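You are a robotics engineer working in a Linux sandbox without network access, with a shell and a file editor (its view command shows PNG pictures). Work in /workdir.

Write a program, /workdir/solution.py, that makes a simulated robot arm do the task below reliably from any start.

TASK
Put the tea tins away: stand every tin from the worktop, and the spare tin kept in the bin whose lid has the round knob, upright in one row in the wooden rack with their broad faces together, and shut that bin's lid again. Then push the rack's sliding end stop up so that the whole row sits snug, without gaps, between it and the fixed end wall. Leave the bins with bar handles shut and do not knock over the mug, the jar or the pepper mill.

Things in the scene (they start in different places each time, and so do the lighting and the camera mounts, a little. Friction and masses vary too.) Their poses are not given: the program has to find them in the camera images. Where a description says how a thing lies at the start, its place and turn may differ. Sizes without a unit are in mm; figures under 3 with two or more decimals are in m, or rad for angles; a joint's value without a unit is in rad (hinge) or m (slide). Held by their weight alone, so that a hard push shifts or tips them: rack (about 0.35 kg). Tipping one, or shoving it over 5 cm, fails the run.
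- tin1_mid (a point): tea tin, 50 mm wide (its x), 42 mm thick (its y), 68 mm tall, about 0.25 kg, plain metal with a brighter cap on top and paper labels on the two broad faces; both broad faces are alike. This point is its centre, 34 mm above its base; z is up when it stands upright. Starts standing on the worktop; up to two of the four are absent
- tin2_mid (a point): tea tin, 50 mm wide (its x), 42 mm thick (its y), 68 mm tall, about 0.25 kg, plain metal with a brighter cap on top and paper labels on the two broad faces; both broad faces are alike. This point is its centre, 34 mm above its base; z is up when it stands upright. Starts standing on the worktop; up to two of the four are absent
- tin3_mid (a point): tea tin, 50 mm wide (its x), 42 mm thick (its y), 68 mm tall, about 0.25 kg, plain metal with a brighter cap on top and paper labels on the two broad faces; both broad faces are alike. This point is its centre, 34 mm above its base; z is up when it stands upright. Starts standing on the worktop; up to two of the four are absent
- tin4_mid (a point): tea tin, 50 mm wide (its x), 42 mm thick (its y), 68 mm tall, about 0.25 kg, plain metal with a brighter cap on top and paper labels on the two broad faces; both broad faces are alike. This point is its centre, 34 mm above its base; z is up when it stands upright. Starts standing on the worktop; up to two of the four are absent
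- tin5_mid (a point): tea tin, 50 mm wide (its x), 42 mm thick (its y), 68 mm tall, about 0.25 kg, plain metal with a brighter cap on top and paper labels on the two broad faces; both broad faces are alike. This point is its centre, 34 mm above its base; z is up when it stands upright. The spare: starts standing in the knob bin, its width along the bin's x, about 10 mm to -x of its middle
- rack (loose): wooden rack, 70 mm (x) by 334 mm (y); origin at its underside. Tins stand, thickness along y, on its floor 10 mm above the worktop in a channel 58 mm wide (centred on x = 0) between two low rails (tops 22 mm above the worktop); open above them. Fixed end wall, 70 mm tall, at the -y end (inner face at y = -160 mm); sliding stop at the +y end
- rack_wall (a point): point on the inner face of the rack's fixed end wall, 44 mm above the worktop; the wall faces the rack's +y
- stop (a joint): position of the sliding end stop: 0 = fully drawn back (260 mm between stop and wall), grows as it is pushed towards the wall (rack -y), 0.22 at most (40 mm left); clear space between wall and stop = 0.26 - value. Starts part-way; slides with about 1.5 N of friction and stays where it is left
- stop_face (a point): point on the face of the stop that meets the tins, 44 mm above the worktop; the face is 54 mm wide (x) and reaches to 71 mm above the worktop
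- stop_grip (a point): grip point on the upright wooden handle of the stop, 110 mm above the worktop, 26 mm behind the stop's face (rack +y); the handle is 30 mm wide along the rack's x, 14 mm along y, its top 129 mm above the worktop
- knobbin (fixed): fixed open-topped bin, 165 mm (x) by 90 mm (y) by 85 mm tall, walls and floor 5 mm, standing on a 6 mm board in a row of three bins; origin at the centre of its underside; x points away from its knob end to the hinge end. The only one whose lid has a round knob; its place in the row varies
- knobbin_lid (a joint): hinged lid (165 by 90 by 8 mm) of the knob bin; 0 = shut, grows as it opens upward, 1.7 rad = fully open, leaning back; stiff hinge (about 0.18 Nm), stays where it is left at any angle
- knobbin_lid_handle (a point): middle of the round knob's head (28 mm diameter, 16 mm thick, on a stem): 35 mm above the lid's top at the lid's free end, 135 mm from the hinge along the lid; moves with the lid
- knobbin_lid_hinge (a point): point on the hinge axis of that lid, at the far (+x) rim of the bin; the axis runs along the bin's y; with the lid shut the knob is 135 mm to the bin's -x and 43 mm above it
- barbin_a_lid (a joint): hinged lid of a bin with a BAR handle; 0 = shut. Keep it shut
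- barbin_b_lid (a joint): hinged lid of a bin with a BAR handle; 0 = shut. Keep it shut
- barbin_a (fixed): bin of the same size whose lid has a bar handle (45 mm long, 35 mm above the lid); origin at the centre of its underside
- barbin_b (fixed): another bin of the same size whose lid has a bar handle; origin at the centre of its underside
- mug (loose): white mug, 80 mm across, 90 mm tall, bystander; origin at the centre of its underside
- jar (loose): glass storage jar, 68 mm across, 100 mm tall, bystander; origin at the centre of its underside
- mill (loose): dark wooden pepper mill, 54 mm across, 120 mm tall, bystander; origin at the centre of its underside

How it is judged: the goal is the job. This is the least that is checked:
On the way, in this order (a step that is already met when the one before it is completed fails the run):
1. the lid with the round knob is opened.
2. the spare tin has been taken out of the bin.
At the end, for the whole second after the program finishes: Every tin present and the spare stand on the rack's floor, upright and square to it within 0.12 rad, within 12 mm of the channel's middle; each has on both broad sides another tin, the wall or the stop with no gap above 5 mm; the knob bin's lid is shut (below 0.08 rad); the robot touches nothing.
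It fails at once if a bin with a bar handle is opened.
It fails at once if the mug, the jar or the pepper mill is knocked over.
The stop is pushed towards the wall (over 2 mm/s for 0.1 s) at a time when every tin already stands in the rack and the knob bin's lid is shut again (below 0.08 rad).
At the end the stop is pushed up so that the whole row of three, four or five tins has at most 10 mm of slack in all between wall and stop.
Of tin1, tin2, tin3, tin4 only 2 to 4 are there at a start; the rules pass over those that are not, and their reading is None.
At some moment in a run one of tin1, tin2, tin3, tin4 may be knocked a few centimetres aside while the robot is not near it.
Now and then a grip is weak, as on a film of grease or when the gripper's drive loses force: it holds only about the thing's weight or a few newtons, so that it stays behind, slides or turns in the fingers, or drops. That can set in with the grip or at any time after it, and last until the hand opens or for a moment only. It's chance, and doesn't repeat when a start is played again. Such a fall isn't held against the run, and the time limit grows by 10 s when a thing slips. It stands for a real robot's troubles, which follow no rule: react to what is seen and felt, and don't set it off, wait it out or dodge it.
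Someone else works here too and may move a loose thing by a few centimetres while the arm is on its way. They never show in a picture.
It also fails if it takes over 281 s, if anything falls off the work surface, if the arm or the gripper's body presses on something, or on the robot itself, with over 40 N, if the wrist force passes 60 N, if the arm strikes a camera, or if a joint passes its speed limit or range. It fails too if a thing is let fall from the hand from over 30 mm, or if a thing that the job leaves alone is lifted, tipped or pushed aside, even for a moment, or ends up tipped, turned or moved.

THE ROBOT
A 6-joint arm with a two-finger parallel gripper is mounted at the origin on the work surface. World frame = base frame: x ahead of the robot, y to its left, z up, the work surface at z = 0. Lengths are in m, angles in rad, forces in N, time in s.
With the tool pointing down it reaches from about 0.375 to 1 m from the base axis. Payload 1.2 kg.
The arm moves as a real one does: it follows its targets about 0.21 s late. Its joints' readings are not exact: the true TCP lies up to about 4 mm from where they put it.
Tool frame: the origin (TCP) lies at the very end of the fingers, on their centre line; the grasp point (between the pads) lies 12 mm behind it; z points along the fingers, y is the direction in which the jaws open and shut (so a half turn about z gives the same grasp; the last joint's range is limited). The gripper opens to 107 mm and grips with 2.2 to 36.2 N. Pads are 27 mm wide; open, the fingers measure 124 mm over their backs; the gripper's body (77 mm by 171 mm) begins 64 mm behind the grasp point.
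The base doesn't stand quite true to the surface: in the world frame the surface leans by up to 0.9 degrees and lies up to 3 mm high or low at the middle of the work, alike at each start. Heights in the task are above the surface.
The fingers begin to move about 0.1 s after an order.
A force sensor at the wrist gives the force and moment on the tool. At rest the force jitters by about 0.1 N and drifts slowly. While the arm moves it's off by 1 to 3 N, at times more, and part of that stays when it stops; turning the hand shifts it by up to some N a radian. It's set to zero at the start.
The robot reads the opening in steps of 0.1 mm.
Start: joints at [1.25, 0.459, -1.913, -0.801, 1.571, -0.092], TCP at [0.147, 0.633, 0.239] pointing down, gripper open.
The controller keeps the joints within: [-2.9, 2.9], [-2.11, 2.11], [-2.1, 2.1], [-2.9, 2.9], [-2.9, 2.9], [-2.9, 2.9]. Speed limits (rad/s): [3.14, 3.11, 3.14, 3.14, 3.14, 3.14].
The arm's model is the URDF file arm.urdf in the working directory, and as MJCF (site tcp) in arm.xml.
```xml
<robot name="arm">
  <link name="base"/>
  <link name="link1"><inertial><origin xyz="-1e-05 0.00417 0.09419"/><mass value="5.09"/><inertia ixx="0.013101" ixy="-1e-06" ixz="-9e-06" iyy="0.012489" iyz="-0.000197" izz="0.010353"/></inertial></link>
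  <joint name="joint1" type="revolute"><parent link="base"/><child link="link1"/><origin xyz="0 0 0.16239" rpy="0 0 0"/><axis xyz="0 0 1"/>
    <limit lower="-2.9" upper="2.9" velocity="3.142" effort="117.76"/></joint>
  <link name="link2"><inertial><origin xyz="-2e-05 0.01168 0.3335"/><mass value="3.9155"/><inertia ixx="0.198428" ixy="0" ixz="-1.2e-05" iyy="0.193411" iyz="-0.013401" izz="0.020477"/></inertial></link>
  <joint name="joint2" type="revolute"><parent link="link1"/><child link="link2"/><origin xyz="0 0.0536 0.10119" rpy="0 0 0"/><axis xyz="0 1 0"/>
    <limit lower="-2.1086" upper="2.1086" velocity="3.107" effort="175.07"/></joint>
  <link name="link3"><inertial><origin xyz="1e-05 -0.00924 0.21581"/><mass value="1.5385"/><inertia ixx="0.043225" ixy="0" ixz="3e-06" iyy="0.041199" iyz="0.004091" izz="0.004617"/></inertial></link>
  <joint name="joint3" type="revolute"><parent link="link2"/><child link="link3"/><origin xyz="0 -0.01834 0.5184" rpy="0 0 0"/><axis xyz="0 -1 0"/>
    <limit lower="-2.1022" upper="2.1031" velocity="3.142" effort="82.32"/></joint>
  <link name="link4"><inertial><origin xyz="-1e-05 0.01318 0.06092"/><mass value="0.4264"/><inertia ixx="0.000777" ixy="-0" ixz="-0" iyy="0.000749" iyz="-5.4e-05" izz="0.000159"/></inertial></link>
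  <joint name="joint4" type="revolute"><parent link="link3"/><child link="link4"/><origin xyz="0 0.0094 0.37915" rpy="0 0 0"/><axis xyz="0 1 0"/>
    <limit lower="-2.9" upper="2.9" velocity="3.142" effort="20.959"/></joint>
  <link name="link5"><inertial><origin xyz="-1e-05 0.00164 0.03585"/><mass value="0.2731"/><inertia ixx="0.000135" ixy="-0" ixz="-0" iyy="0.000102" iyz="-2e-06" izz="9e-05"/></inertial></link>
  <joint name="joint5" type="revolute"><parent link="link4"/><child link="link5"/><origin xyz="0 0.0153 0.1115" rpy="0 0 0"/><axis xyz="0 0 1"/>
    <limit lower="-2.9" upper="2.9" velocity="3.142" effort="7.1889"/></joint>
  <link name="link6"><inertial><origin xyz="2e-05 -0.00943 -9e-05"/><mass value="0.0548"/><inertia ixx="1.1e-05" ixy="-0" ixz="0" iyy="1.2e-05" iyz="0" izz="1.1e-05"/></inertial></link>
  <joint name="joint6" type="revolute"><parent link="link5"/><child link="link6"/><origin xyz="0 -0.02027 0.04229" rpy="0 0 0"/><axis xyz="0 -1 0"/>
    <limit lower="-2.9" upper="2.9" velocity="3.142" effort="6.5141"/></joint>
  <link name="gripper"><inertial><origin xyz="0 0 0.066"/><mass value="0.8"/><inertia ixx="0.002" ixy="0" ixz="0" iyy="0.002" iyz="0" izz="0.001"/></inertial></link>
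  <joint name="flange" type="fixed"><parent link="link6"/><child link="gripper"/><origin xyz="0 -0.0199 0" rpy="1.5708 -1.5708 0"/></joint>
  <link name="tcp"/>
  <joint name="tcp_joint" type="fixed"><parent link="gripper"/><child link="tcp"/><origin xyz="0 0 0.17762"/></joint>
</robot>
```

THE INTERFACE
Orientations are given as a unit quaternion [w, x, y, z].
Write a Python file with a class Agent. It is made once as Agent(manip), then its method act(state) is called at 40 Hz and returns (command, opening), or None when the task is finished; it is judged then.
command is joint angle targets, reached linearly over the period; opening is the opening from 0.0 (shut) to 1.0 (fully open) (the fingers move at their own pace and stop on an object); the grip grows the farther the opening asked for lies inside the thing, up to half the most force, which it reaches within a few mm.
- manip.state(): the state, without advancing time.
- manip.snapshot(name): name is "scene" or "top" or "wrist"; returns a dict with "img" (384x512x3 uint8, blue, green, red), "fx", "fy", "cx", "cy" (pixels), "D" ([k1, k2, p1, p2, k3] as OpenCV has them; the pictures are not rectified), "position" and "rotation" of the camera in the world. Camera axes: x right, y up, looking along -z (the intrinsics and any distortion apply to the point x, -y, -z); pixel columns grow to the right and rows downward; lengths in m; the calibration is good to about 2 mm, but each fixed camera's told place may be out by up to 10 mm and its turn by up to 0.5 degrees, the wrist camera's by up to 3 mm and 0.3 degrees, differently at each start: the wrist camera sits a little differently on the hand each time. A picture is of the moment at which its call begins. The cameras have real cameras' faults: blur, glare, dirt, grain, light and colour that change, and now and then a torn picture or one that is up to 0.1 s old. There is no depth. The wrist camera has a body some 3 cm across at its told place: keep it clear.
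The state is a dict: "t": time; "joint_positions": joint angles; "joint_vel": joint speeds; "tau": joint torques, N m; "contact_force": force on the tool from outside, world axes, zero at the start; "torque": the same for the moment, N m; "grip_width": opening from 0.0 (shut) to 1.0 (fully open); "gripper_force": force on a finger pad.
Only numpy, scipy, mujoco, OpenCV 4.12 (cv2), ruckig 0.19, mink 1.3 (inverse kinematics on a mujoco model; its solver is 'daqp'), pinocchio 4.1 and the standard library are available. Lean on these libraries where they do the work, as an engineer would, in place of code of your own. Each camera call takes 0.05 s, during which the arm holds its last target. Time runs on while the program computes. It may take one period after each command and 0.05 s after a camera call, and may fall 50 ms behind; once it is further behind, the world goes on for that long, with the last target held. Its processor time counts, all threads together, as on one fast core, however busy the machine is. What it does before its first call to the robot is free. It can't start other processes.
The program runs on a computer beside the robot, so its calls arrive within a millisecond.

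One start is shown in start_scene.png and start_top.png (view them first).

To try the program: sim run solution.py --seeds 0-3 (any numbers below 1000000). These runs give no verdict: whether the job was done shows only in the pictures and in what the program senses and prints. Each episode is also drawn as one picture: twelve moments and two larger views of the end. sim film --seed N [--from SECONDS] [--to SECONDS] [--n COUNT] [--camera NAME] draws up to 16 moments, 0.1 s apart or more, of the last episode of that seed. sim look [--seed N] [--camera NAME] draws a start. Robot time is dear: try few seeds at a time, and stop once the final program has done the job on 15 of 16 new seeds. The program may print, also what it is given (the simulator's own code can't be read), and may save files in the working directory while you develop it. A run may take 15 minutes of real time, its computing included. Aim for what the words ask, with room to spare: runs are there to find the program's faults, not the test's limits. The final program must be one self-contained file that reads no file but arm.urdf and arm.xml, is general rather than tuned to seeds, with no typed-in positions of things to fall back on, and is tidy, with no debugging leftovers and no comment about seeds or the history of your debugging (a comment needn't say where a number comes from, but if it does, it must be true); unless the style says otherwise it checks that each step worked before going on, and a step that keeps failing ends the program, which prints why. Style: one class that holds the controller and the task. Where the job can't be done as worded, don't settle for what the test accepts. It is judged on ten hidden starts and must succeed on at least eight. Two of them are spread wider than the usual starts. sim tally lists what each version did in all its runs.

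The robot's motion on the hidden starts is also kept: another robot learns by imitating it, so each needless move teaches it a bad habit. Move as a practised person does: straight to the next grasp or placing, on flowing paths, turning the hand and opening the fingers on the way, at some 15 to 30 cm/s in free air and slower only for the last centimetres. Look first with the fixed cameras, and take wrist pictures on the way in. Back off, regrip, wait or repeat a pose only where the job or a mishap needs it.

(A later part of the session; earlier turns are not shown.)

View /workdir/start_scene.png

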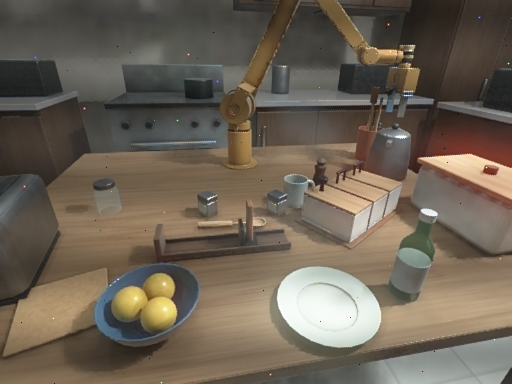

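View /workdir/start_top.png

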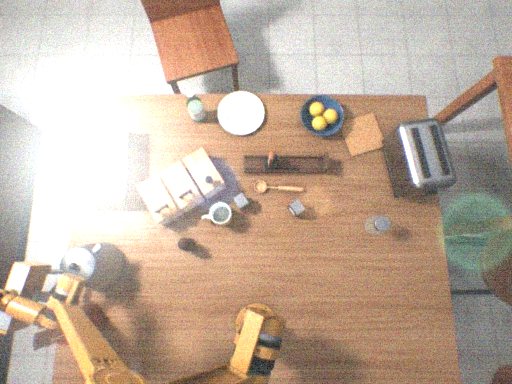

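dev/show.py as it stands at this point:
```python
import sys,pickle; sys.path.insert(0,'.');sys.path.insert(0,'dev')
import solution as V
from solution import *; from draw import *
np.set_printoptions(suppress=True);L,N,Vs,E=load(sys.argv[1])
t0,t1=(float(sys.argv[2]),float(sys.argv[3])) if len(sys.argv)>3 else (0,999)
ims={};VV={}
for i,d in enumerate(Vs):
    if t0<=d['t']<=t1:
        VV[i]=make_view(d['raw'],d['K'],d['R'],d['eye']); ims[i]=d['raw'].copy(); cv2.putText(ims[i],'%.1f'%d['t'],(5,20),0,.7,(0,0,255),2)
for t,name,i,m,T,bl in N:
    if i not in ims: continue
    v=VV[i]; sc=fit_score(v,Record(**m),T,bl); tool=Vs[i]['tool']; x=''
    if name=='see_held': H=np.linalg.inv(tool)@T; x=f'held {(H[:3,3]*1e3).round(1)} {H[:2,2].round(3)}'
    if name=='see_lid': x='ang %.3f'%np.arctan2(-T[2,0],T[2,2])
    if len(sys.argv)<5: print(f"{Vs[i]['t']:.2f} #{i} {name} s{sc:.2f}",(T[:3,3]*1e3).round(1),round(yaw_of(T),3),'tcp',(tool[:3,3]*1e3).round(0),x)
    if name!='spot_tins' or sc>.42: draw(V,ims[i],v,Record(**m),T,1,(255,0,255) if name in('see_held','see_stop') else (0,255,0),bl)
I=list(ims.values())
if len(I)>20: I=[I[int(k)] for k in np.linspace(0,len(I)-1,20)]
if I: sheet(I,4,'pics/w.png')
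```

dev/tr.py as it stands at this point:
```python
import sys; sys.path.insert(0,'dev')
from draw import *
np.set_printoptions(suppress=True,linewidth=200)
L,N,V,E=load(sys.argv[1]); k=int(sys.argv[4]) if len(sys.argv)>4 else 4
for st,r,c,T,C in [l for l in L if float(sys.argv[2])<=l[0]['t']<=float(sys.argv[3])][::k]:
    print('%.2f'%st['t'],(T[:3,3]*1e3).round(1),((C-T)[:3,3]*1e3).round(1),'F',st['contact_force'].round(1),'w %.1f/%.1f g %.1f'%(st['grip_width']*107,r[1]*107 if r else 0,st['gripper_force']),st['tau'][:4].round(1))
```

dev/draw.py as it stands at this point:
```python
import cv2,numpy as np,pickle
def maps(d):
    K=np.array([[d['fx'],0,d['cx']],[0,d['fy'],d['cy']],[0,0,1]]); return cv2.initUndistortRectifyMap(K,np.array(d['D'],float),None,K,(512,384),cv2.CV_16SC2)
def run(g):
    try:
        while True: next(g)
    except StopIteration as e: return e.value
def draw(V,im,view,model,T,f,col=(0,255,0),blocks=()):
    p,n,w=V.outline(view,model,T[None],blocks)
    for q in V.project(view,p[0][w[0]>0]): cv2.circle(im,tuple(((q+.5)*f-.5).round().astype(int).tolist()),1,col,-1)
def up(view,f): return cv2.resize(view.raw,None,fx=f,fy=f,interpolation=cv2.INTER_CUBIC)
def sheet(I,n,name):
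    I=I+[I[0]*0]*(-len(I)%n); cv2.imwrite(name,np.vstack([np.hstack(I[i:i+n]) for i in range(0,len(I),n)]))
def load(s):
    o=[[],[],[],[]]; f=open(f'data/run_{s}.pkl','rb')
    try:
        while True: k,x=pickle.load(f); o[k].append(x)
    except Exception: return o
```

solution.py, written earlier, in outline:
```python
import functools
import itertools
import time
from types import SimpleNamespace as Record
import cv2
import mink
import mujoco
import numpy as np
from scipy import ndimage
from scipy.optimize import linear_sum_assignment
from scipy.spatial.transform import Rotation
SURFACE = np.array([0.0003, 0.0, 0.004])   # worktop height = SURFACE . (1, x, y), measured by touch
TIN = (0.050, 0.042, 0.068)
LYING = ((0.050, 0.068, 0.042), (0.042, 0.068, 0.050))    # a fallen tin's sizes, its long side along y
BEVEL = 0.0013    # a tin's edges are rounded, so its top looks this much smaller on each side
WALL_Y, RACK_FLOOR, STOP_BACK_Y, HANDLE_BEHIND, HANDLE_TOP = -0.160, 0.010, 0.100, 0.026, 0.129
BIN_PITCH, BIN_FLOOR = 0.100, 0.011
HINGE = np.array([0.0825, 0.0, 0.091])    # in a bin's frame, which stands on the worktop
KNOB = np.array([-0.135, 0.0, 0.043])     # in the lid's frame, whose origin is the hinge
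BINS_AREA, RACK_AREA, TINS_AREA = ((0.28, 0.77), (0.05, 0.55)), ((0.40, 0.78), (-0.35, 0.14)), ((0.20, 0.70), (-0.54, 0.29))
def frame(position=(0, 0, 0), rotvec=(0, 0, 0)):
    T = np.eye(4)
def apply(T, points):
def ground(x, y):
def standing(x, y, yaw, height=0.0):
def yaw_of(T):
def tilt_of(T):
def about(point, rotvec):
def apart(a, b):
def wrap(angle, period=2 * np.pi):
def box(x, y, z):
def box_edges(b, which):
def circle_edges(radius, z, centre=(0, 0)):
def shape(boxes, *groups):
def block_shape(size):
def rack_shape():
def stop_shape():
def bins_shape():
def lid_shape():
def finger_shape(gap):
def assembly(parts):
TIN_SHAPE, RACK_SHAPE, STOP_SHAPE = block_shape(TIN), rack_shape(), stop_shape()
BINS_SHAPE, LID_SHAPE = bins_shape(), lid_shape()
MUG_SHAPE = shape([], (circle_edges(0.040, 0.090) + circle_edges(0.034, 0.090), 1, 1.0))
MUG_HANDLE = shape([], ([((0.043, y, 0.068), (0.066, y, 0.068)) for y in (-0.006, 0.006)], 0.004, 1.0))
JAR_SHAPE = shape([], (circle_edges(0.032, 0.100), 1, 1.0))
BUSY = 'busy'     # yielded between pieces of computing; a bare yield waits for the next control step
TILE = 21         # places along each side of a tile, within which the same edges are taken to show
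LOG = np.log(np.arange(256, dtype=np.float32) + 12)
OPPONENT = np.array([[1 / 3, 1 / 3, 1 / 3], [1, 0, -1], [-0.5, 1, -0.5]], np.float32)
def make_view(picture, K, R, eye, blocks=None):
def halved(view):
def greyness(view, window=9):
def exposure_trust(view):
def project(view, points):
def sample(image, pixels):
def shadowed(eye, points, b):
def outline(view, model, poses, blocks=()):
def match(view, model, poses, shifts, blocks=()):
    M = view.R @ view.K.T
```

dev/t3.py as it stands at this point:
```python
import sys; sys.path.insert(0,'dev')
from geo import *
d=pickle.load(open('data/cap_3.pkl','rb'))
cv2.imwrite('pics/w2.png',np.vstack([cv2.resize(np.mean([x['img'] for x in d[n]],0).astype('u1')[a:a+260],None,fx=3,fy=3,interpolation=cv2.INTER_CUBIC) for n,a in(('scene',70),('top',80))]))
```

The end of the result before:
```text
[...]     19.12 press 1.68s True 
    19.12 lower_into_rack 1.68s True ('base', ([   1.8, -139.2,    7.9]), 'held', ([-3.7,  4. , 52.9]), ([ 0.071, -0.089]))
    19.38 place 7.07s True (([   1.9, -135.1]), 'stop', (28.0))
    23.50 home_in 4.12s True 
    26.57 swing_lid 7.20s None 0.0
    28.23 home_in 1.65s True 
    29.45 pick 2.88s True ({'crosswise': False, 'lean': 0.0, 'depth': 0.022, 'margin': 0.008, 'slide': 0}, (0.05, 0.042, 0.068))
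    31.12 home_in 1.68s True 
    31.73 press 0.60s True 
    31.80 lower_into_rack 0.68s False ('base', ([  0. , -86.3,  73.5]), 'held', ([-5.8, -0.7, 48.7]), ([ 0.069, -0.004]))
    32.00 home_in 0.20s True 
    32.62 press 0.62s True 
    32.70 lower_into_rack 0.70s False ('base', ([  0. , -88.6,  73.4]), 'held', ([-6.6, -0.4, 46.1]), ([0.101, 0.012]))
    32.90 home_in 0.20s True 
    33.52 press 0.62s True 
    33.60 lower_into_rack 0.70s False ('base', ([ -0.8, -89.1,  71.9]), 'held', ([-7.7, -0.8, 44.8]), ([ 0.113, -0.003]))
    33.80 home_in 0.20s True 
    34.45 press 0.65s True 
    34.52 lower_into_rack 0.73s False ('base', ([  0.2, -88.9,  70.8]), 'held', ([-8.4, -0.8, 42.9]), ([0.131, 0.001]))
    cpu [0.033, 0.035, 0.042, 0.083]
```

```bash
cd /workdir; python dev/show.py 1 8 35;  python dev/tr.py 1 30.5 32 3
```

View /workdir/pics/w.png

```text
8.70 #9 see_lid s0.62 [642.  238.3  92.7] -2.608 tcp [694. 269. 208.] ang 1.702
10.28 #10 spot_tins s0.71 [559.8 196.6  12.1] 0.628 tcp [611. 217. 267.] 
10.28 #10 spot_tins s0.43 [560.  191.1  12.1] 2.207 tcp [611. 217. 267.] 
10.50 #11 spot_tins s0.75 [559.7 196.6  12.1] 0.625 tcp [590. 203. 242.] 
10.50 #11 spot_tins s0.49 [560.5 190.5  12.1] 2.205 tcp [590. 203. 242.] 
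10.72 #12 spot_tins s0.77 [559.7 196.2  12.1] 0.624 tcp [569. 195. 201.] 
10.72 #12 spot_tins s0.39 [554.4 198.   12.1] 2.197 tcp [569. 195. 201.] 
10.93 #13 spot_tins s0.77 [559.7 196.   12.1] 0.623 tcp [560. 194. 166.] 
10.93 #13 spot_tins s0.38 [560.1 190.3  12.1] 2.208 tcp [560. 194. 166.] 
16.02 #14 see_held s0.78 [ 653.5 -168.   155.8] 0.682 tcp [ 649. -170.  207.] held [ 0.6  4.4 51.2] [ 0.022 -0.089]
16.02 #14 see_held s0.88 [ 657.4 -172.8  150. ] 0.681 tcp [ 649. -170.  207.] held [-5.4  4.4 57.3] [ 0.068 -0.078]
16.02 #14 see_rack s0.57 [ 650.4 -102.    -0.1] 0.133 tcp [ 649. -170.  207.] 
16.02 #14 see_stop s0.51 [646.2 -77.5  -0. ] 0.133 tcp [ 649. -170.  207.] 
16.25 #15 see_held s0.90 [ 666.1 -207.6  149.2] 0.413 tcp [ 657. -202.  206.] held [-5.3  4.3 56.9] [ 0.068 -0.08 ]
16.25 #15 see_held s0.87 [ 670.7 -218.6  149.4] 0.413 tcp [ 657. -202.  206.] held [-17.2   4.2  57.4] [ 0.225 -0.079]
16.25 #15 see_rack s0.59 [ 655.4 -118.3   -0.2] 0.107 tcp [ 657. -202.  206.] 
16.38 #16 see_held s0.87 [ 670.3 -225.7  141.2] 0.28 tcp [ 661. -220.  196.] held [-5.2  4.1 55.9] [ 0.07  -0.083]
16.38 #16 see_held s0.75 [ 681.2 -248.7  140.4] 0.293 tcp [ 661. -220.  196.] held [-30.1   8.3  58.3] [ 0.383 -0.129]
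16.38 #16 see_rack s0.37 [ 656.7 -123.4   -0.2] 0.096 tcp [ 661. -220.  196.] 
16.50 #17 see_held s0.87 [ 674.  -235.8  129.1] 0.197 tcp [ 665. -230.  184.] held [-4.9  4.1 55.1] [ 0.072 -0.084]
16.50 #17 see_held s0.75 [ 676.8 -248.8  125.4] 0.193 tcp [ 665. -230.  184.] held [-18.    4.   59.3] [ 0.223 -0.07 ]
16.50 #17 see_rack s0.33 [ 658.2 -141.4   -0.3] 0.11 tcp [ 665. -230.  184.] 
16.62 #18 see_held s0.88 [ 675.5 -240.6  115.6] 0.156 tcp [ 667. -236.  170.] held [-4.7  4.  54.4] [ 0.073 -0.085]
16.62 #18 see_held s0.88 [ 675.1 -239.9  117.1] 0.157 tcp [ 667. -236.  170.] held [-3.9  3.9 53. ] [ 0.072 -0.087]
16.62 #18 see_rack s0.29 [ 659.5 -150.6   -0.3] 0.108 tcp [ 667. -236.  170.] 
16.75 #19 see_held s0.86 [ 675.3 -239.7  104. ] 0.135 tcp [ 667. -236.  158.] held [-4.4  4.  54.1] [ 0.073 -0.086]
16.75 #19 see_held s0.86 [ 675.1 -239.2  105. ] 0.135 tcp [ 667. -236.  158.] held [-3.8  3.9 53.1] [ 0.071 -0.087]
16.75 #19 see_rack s0.26 [ 666.2 -158.2   -0.3] 0.112 tcp [ 667. -236.  158.] 
16.88 #20 see_held s0.86 [ 674.7 -234.3   96.7] 0.118 tcp [ 667. -231.  150.] held [-4.2  4.  53.8] [ 0.072 -0.087]
16.88 #20 see_held s0.82 [ 674.5 -233.8   97.6] 0.118 tcp [ 667. -231.  150.] held [-3.7  3.9 52.9] [ 0.071 -0.087]
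16.88 #20 see_rack s0.32 [ 652.7 -148.5   -0.3] 0.098 tcp [ 667. -231.  150.] 
17.00 #21 see_held s0.86 [ 674.4 -227.1   93.4] 0.113 tcp [ 668. -224.  147.] held [-4.   4.  53.5] [ 0.072 -0.087]
17.00 #21 see_held s0.82 [ 674.2 -226.6   94.2] 0.113 tcp [ 668. -224.  147.] held [-3.6  3.9 52.7] [ 0.071 -0.088]
17.00 #21 see_rack s0.32 [ 652.4 -145.    -0.3] 0.099 tcp [ 668. -224.  147.] 
17.12 #22 see_held s0.87 [ 675.6 -223.4   92.4] 0.112 tcp [ 669. -221.  145.] held [-3.9  4.  53.2] [ 0.072 -0.088]
17.12 #22 see_held s0.83 [ 675.4 -223.1   93. ] 0.112 tcp [ 669. -221.  145.] held [-3.6  3.9 52.6] [ 0.071 -0.088]
17.12 #22 see_rack s0.32 [ 651.9 -139.1   -0.3] 0.092 tcp [ 669. -221.  145.] 
17.25 #23 see_held s0.86 [ 676.7 -222.9   91.4] 0.111 tcp [ 670. -220.  144.] held [-3.8  4.  53. ] [ 0.072 -0.089]
17.25 #23 see_held s0.82 [ 676.6 -222.6   91.9] 0.111 tcp [ 670. -220.  144.] held [-3.6  3.9 52.6] [ 0.071 -0.089]
17.25 #23 see_rack s0.31 [ 651.7 -137.8   -0.3] 0.109 tcp [ 670. -220.  144.] 
17.38 #24 see_held s0.83 [ 672.3 -220.8   89.8] 0.106 tcp [ 666. -219.  142.] held [-3.7  4.  52.9] [ 0.071 -0.089]
17.38 #24 see_held s0.82 [ 672.2 -220.6   90.2] 0.106 tcp [ 666. -219.  142.] held [-3.5  3.9 52.4] [ 0.071 -0.089]
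17.38 #24 see_rack s0.31 [ 651.9 -141.    -0.3] 0.097 tcp [ 666. -219.  142.] 
19.38 #25 place s0.80 [ 659.6 -200.6    9.5] 0.093 tcp [ 659. -204.   60.] 
21.48 #26 see_lid s0.76 [643.1 236.6  92.2] 0.56 tcp [677. 159. 280.] ang 0.411
21.70 #27 see_lid s0.68 [641.1 239.2  92.2] 0.56 tcp [680. 212. 280.] ang 0.284
21.93 #28 see_lid s0.70 [640.5 239.8  92.1] 0.56 tcp [680. 250. 271.] ang 0.274
22.15 #29 see_lid s0.36 [643.8 235.3  92.2] 0.56 tcp [666. 250. 246.] ang 0.277
22.38 #30 see_lid s0.62 [641.6 238.7  91.9] 0.574 tcp [636. 232. 226.] ang 1.348
22.60 #31 see_lid s0.71 [642.6 236.6  92. ] 0.565 tcp [608. 214. 217.] ang 1.093
23.05 #33 see_lid s0.53 [642.  238.4  92.2] 0.563 tcp [569. 190. 213.] ang 0.825
23.27 #34 see_lid s0.49 [642.2 238.1  92.2] 0.563 tcp [568. 189. 223.] ang 0.826
23.43 #35 see_lid s0.56 [642.  238.2  92.1] 0.563 tcp [575. 193. 233.] ang 0.828
26.50 #36 see_lid s0.71 [643.1 236.8  92.2] 0.559 tcp [528. 165. 118.] ang -0.014
27.85 #37 spot_tins s0.87 [431.7 -10.7   0.3] 0.918 tcp [466.  47. 164.] 
27.85 #37 spot_tins s0.31 [427.  -11.6   0.3] 2.497 tcp [466.  47. 164.] 
27.85 #37 spot_tins s0.31 [469.3 -33.6   0.2] 2.507 tcp [466.  47. 164.] 
27.85 #37 spot_tins s0.25 [467.7 -29.8   0.2] -2.223 tcp [466.  47. 164.] 
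28.15 #38 spot_tins s0.88 [431.9 -10.8   0.3] 0.924 tcp [440.  -2. 143.] 
28.15 #38 spot_tins s0.44 [427.3 -11.7   0.3] 2.493 tcp [440.  -2. 143.] 
30.57 #39 see_held s0.74 [ 580.5 -106.6  118.5] 0.376 tcp [ 581. -107.  164.] held [ 0.4 -0.3 46. ] [0.006 0.004]
30.57 #39 see_held s0.85 [ 583.2 -113.4  112. ] 0.376 tcp [ 581. -107.  164.] held [-7.  -0.3 52.4] [ 0.063 -0.002]
30.57 #39 see_rack s0.30 [647.6 -37.1   0.2] 0.052 tcp [ 581. -107.  164.] 
30.77 #40 see_held s0.86 [ 619.8 -138.8  118.4] 0.232 tcp [ 619. -132.  170.] held [-6.8 -0.5 51.1] [ 0.065 -0.007]
30.77 #40 see_held s0.64 [ 631.5 -168.   116.8] 0.237 tcp [ 619. -132.  170.] held [-37.8   4.2  52.6] [ 0.461 -0.039]
30.77 #40 see_rack s0.37 [648.6 -65.3   0. ] 0.084 tcp [ 619. -132.  170.] 
30.93 #41 see_held s0.85 [ 641.5 -153.8  114.4] 0.147 tcp [ 641. -148.  165.] held [-6.5 -0.6 50.2] [ 0.067 -0.006]
30.93 #41 see_held s0.68 [ 643.9 -167.2  111.1] 0.139 tcp [ 641. -148.  165.] held [-20.1  -0.2  53.4] [0.232 0.028]
30.93 #41 see_rack s0.65 [645.1 -84.4  -0. ] 0.102 tcp [ 641. -148.  165.] 
30.93 #41 see_stop s0.71 [644.7 -77.5  -0. ] 0.102 tcp [ 641. -148.  165.] 
31.05 #42 see_held s0.76 [ 650.4 -161.3  109.6] 0.095 tcp [ 650. -157.  159.] held [-6.1 -0.2 49.5] [0.068 0.016]
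31.05 #42 see_held s0.76 [ 651.3 -174.9  105.6] 0.092 tcp [ 650. -157.  159.] held [-19.9  -0.5  53.1] [0.233 0.006]
31.05 #42 see_rack s0.67 [645.4 -83.6  -0. ] 0.101 tcp [ 650. -157.  159.] 
31.05 #42 see_stop s0.72 [645.4 -77.5  -0. ] 0.101 tcp [ 650. -157.  159.] 
31.73 #43 see_held s0.82 [ 656.6 -193.    75. ] 0.103 tcp [ 657. -191.  124.] held [-5.8 -0.7 48.7] [ 0.069 -0.004]
31.73 #43 see_held s0.78 [ 656.7 -191.9   76.9] 0.103 tcp [ 657. -191.  124.] held [-4.6 -0.4 46.9] [ 0.066 -0.005]
31.80 #44 see_held s0.76 [ 656.6 -191.4   74.1] 0.104 tcp [ 657. -189.  122.] held [-6.1 -0.3 47.7] [0.086 0.014]
31.80 #44 see_held s0.74 [ 657.9 -204.6   70.4] 0.1 tcp [ 657. -189.  122.] held [-19.7  -0.4  50.4] [0.251 0.021]
31.80 #44 see_rack s0.66 [ 649.7 -122.8   -0.2] 0.099 tcp [ 657. -189.  122.] 
31.80 #44 see_stop s0.64 [645.6 -77.3  -0. ] 0.099 tcp [ 657. -189.  122.] 
31.93 #45 see_held s0.82 [ 656.5 -191.6   74.3] 0.106 tcp [ 657. -189.  121.] held [-6.2 -0.8 46.6] [ 0.099 -0.006]
31.93 #45 see_held s0.79 [ 658.2 -204.2   70.6] 0.107 tcp [ 657. -189.  121.] held [-19.2  -0.4  49.3] [0.257 0.001]
31.93 #45 see_rack s0.66 [ 649.7 -122.7   -0.2] 0.099 tcp [ 657. -189.  121.] 
31.93 #45 see_stop s0.63 [645.3 -77.5  -0. ] 0.099 tcp [ 657. -189.  121.] 
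32.62 #46 see_held s0.74 [ 656.9 -194.2   74.2] 0.1 tcp [ 657. -191.  121.] held [-6.6 -0.4 46.1] [0.101 0.012]
32.62 #46 see_held s0.75 [ 657.9 -206.6   70.9] 0.097 tcp [ 657. -191.  121.] held [-19.2  -0.6  48.4] [0.265 0.019]
32.70 #47 see_held s0.76 [ 656.4 -193.8   73.5] 0.1 tcp [ 657. -191.  119.] held [-7.2 -0.8 45.6] [ 0.103 -0.006]
32.70 #47 see_held s0.83 [ 657.8 -205.2   72.2] 0.103 tcp [ 657. -191.  119.] held [-18.7  -0.5  45.9] [ 0.272 -0.005]
32.70 #47 see_rack s0.68 [ 650.2 -126.4   -0.2] 0.103 tcp [ 657. -191.  119.] 
32.70 #47 see_stop s0.66 [645.9 -77.5  -0. ] 0.103 tcp [ 657. -191.  119.] 
32.83 #48 see_held s0.78 [ 656.5 -194.6   72.3] 0.099 tcp [ 657. -191.  118.] held [-7.6 -0.8 45.2] [ 0.104 -0.003]
32.83 #48 see_held s0.80 [ 657.7 -205.5   71.7] 0.097 tcp [ 657. -191.  118.] held [-18.5  -0.6  44.7] [0.271 0.011]
32.83 #48 see_rack s0.68 [ 650.4 -127.1   -0.2] 0.105 tcp [ 657. -191.  118.] 
32.83 #48 see_stop s0.65 [645.5 -77.4  -0. ] 0.105 tcp [ 657. -191.  118.] 
33.52 #49 see_held s0.82 [ 656.4 -194.7   72.6] 0.098 tcp [ 657. -192.  118.] held [-7.7 -0.8 44.8] [ 0.113 -0.003]
33.52 #49 see_held s0.81 [ 657.5 -205.1   72.3] 0.097 tcp [ 657. -192.  118.] held [-18.1  -0.6  43.9] [0.275 0.014]
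33.60 #50 see_held s0.80 [ 656.7 -194.1   72.2] 0.098 tcp [ 657. -191.  117.] held [-8.1 -0.8 44. ] [ 0.12  -0.002]
33.60 #50 see_held s0.77 [ 658.7 -213.5   72.3] 0.094 tcp [ 657. -191.  117.] held [-27.4  -0.6  41.7] [0.405 0.016]
33.60 #50 see_rack s0.61 [ 650.6 -130.2   -0.2] 0.106 tcp [ 657. -191.  117.] 
33.60 #50 see_stop s0.64 [645.1 -77.4  -0. ] 0.106 tcp [ 657. -191.  117.] 
33.73 #51 see_held s0.80 [ 656.9 -194.9   71.6] 0.099 tcp [ 657. -191.  116.] held [-8.3 -0.8 43.3] [0.122 0.001]
33.73 #51 see_held s0.66 [ 659.1 -214.3   72.1] 0.093 tcp [ 657. -191.  116.] held [-27.7  -0.5  40.7] [0.41  0.018]
33.73 #51 see_rack s0.60 [ 650.8 -130.3   -0.2] 0.108 tcp [ 657. -191.  116.] 
33.73 #51 see_stop s0.66 [645.5 -77.4  -0. ] 0.108 tcp [ 657. -191.  116.] 
34.45 #52 see_held s0.84 [ 657.8 -193.8   71.7] 0.104 tcp [ 658. -190.  115.] held [-8.4 -0.8 42.9] [0.131 0.001]
34.45 #52 see_held s0.77 [ 658.7 -202.6   71.8] 0.104 tcp [ 658. -190.  115.] held [-17.3  -0.8  41.8] [0.271 0.009]
30.50 [564.4 -96.3 157.6] [ 47.  -32.   13.6] F [ 1.5  1.2 -1.8] w 50.0/40.0 g 18.1 [ -1.1 -17.7   7.2   2.4]
30.57 [ 580.7 -107.   164.4] [ 45.9 -31.2   6.2] F [ 2.2  1.1 -1.9] w 50.0/40.0 g 18.1 [ -1.1 -18.7   7.5   2.4]
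30.70 [ 606.1 -123.9  168.7] [ 38.8 -26.5  -2.3] F [ 1.5  0.7 -2.3] w 50.0/40.0 g 18.1 [  0.4 -33.3   5.2   2.6]
30.77 [ 618.7 -132.3  169.5] [ 32.3 -23.8  -6.6] F [-1.   1.2 -1.6] w 50.0/40.0 g 18.1 [ -1.7 -20.9   8.9   2.3]
30.90 [ 638.7 -145.9  165.9] [ 15.7 -17.6  -9.6] F [ 1.6  0.1 -2. ] w 50.0/40.0 g 18.1 [ -0.7 -40.7   4.9   2.6]
31.02 [ 648.9 -155.1  160.6] [  7.6 -14.5 -13.4] F [ 1.1  0.2 -3. ] w 50.0/40.0 g 18.1 [ -0.1 -38.3   5.1   2.4]
31.15 [ 653.4 -163.3  153.6] [  4.7 -16.2 -12. ] F [ 0.8  0.6 -2.7] w 50.0/40.0 g 18.1 [  0.7 -36.6   6.6   2.5]
31.23 [ 655.1 -167.3  149.4] [  2.5 -17.9  -9.3] F [ 0.9  1.  -2.2] w 50.0/40.0 g 18.1 [ -2.6 -33.5   8.2   2.5]
31.30 [ 656.6 -172.8  145.7] [  0.4 -16.7  -7.7] F [ 1.   0.8 -2.4] w 50.0/40.0 g 18.1 [ -2.1 -35.1   7.4   2.6]
31.38 [ 657.1 -178.9  142.7] [ -0.4 -12.1  -8.2] F [ 0.8  0.5 -2. ] w 50.0/40.0 g 18.1 [ -0.7 -35.1   7.5   2.6]
31.45 [ 657.  -184.3  140.3] [ -0.4  -6.7 -11.1] F [ 0.2  0.1 -2.1] w 50.0/40.0 g 18.1 [  0.7 -32.4   7.6   2.6]
31.52 [ 656.9 -188.   137.9] [ -0.4  -3.  -15.3] F [ 0.8  0.6 -2.5] w 50.0/40.0 g 18.1 [  0.9 -29.6   7.6   2.5]
31.60 [ 656.8 -189.7  134.1] [ -0.4  -1.3 -19. ] F [ 0.6  0.4 -2.3] w 50.0/40.0 g 18.1 [  0.  -30.7   7.    1.9]
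31.68 [ 656.8 -190.4  128.4] [ -0.6  -0.6 -20.8] F [ 1.   0.5 -2.7] w 50.0/40.0 g 18.1 [ -0.8 -32.7   5.5   2. ]
31.80 [ 656.6 -188.9  122.1] [ 0.3 -1.6  1.9] F [ 2.4  6.  28.3] w 50.0/40.0 g 18.1 [ -2.9 -13.9  -0.2  -2.9]
31.93 [ 656.8 -188.9  121.2] [ 0.1 -1.8  4.2] F [-0.8  4.3 11.5] w 50.0/40.0 g 18.1 [ -2.5 -27.1   4.6  -1. ]
```

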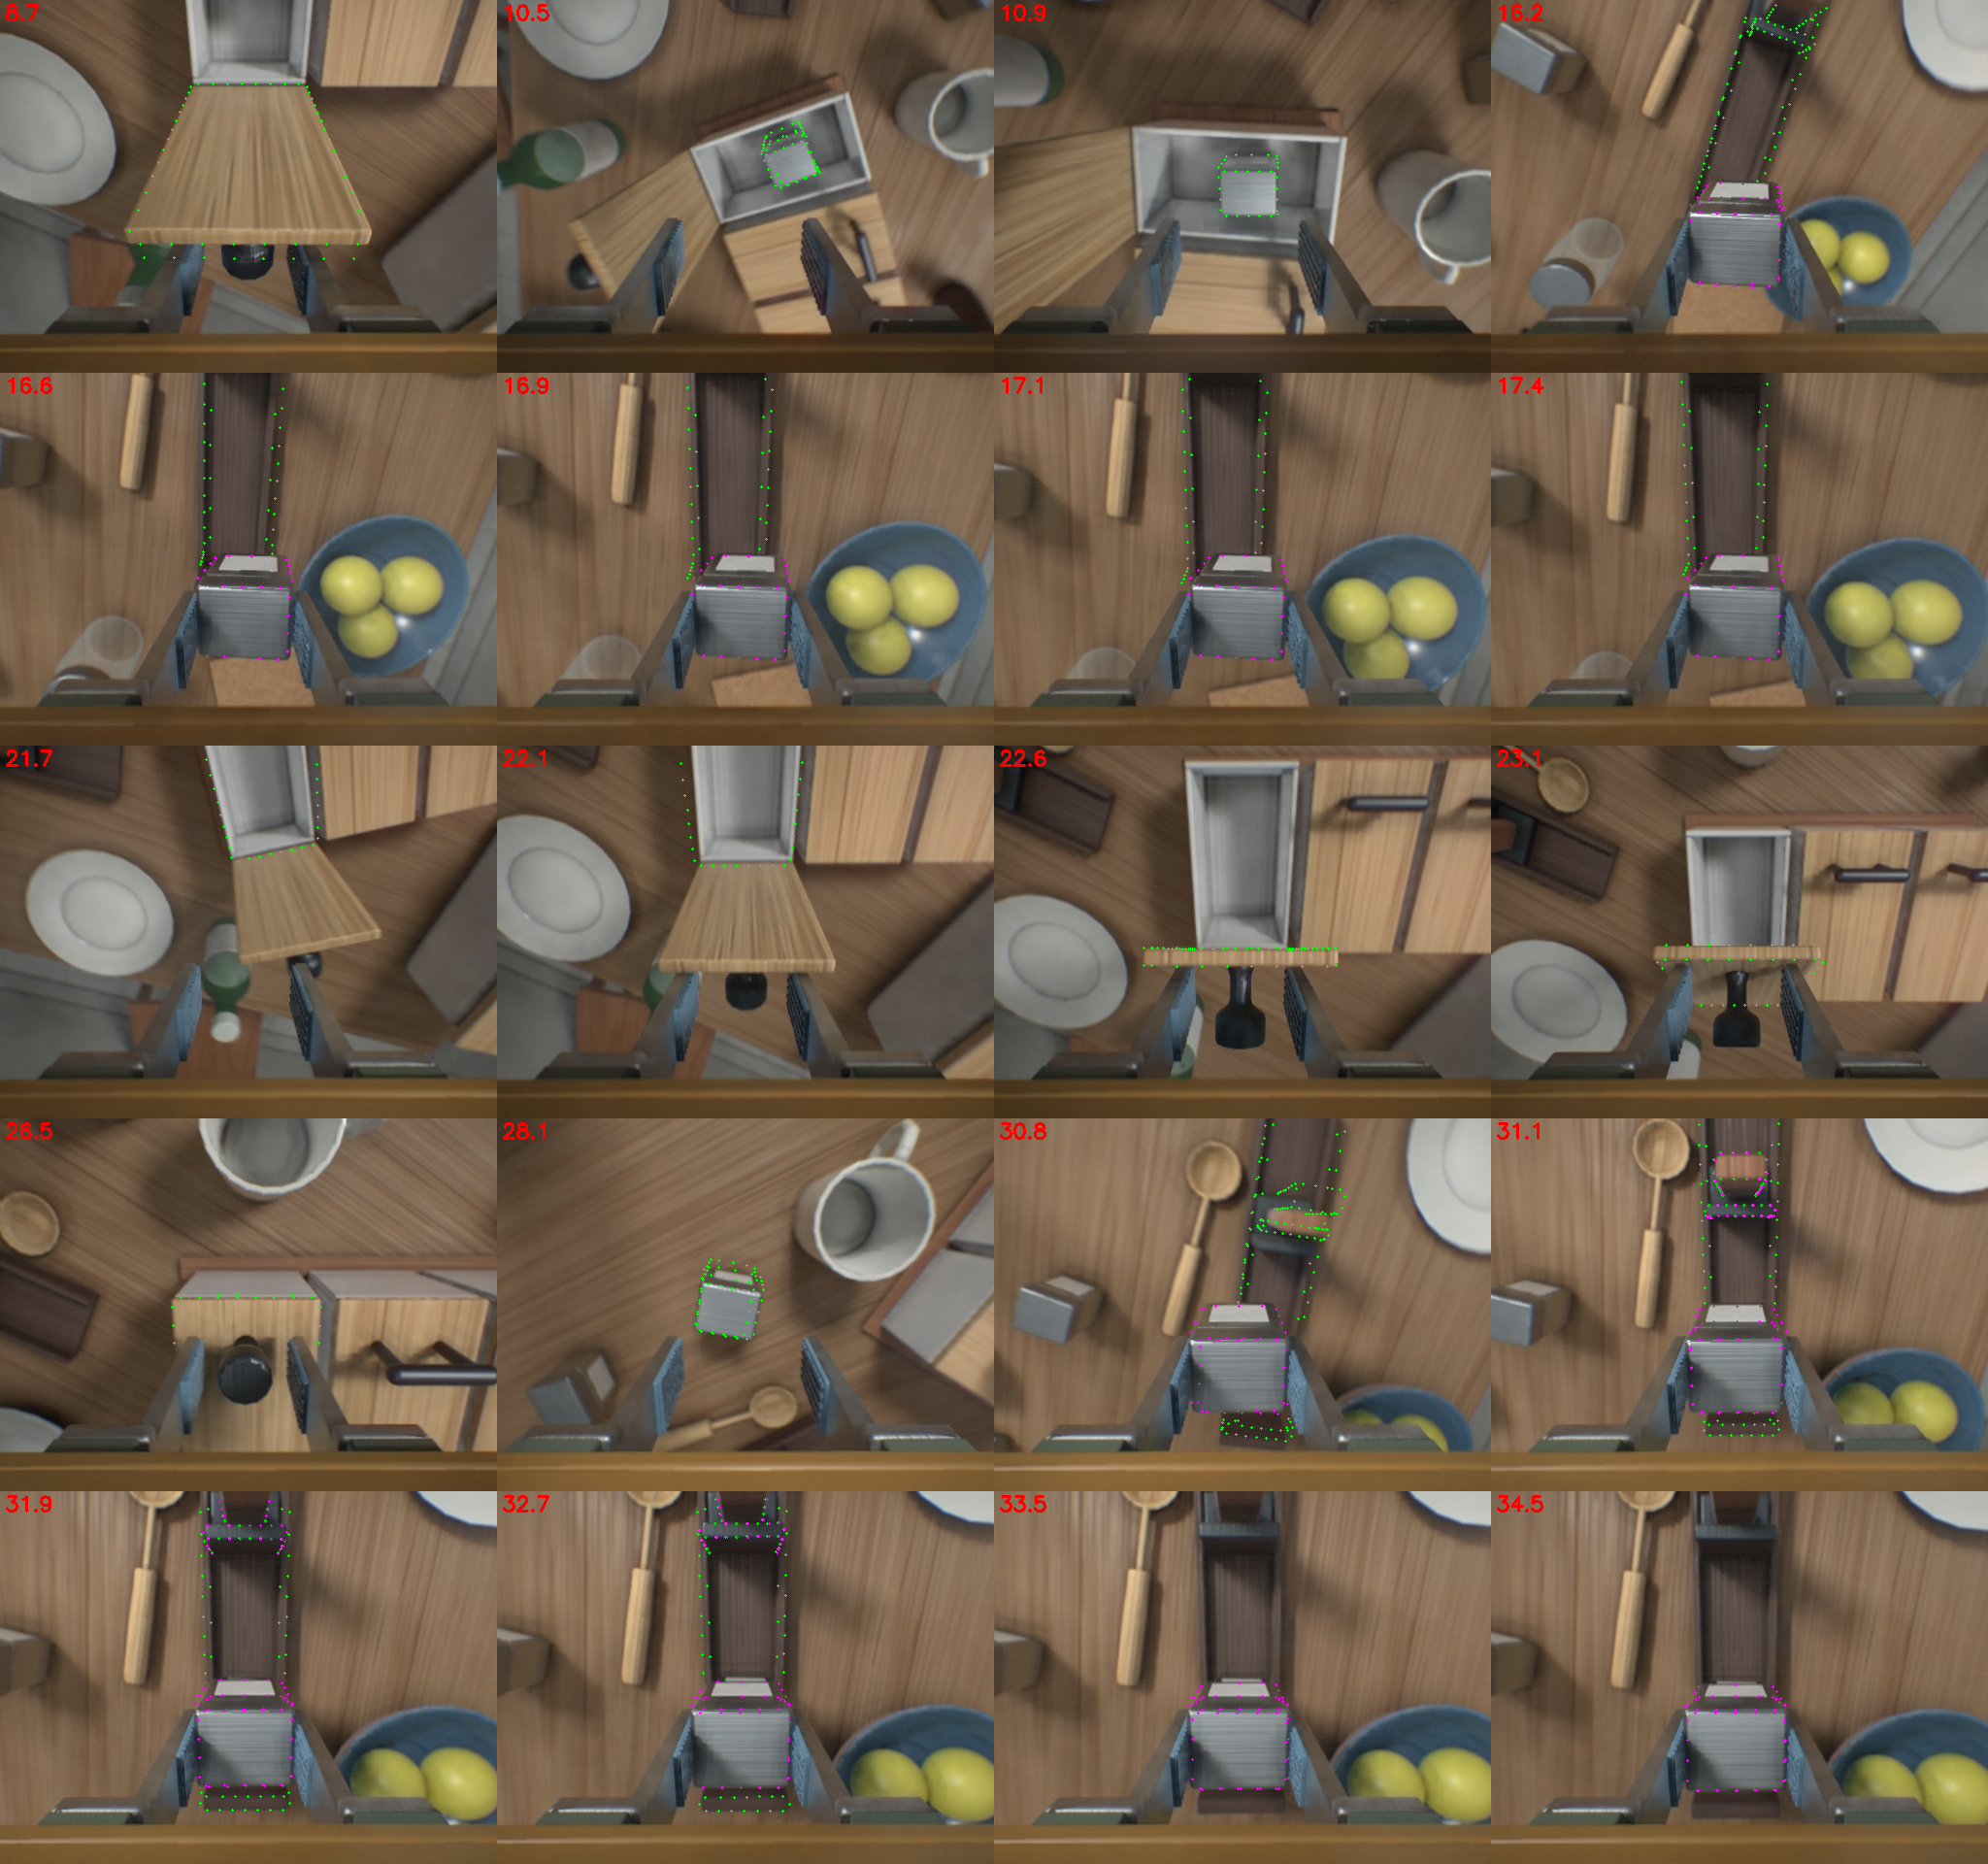

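```bash
cd /workdir; cat > dev/t9.py <<'E'
import sys,pickle; sys.path.insert(0,'.');sys.path.insert(0,'dev')
import solution as V
from solution import *; from draw import *
L,N,Vs,E=load(1)
d=Vs[39]; v=make_view(d['raw'],d['K'],d['R'],d['eye']); T=[n[4] for n in N if n[2]==39][0]
im=up(v,6); draw(V,im,v,TIN_SHAPE,T,6); a=im[170*6:320*6,180*6:330*6]
s=np.sign((np.linalg.inv(T)@np.r_[v.eye,1])[1])
X,Z=np.meshgrid(np.arange(-.045,.045,.0001),np.arange(.080,-.010,-.0001))
b=sample(v.raw,project(v,apply(T,np.stack([X,0*X+s*.021,Z],-1))))
for k in range(0,900,100): cv2.line(b,(0,k),(40,k),(0,0,255)); cv2.putText(b,str(80-k//10),(45,k+5),0,.6,(0,0,255)); cv2.line(b,(k+50,880),(k+50,899),(0,0,255))
# scene close-up
c=pickle.load(open('data/cap_3.pkl','rb')); c=np.mean([x['img'] for x in c['scene']],0).astype('u1')
cv2.imwrite('pics/w.png',np.vstack([np.hstack([a,b[:900,:900]]),cv2.resize(c[180:230,150:250],None,fx=18,fy=18,interpolation=cv2.INTER_CUBIC)]))
E
python dev/t9.py
```

View /workdir/pics/w.png

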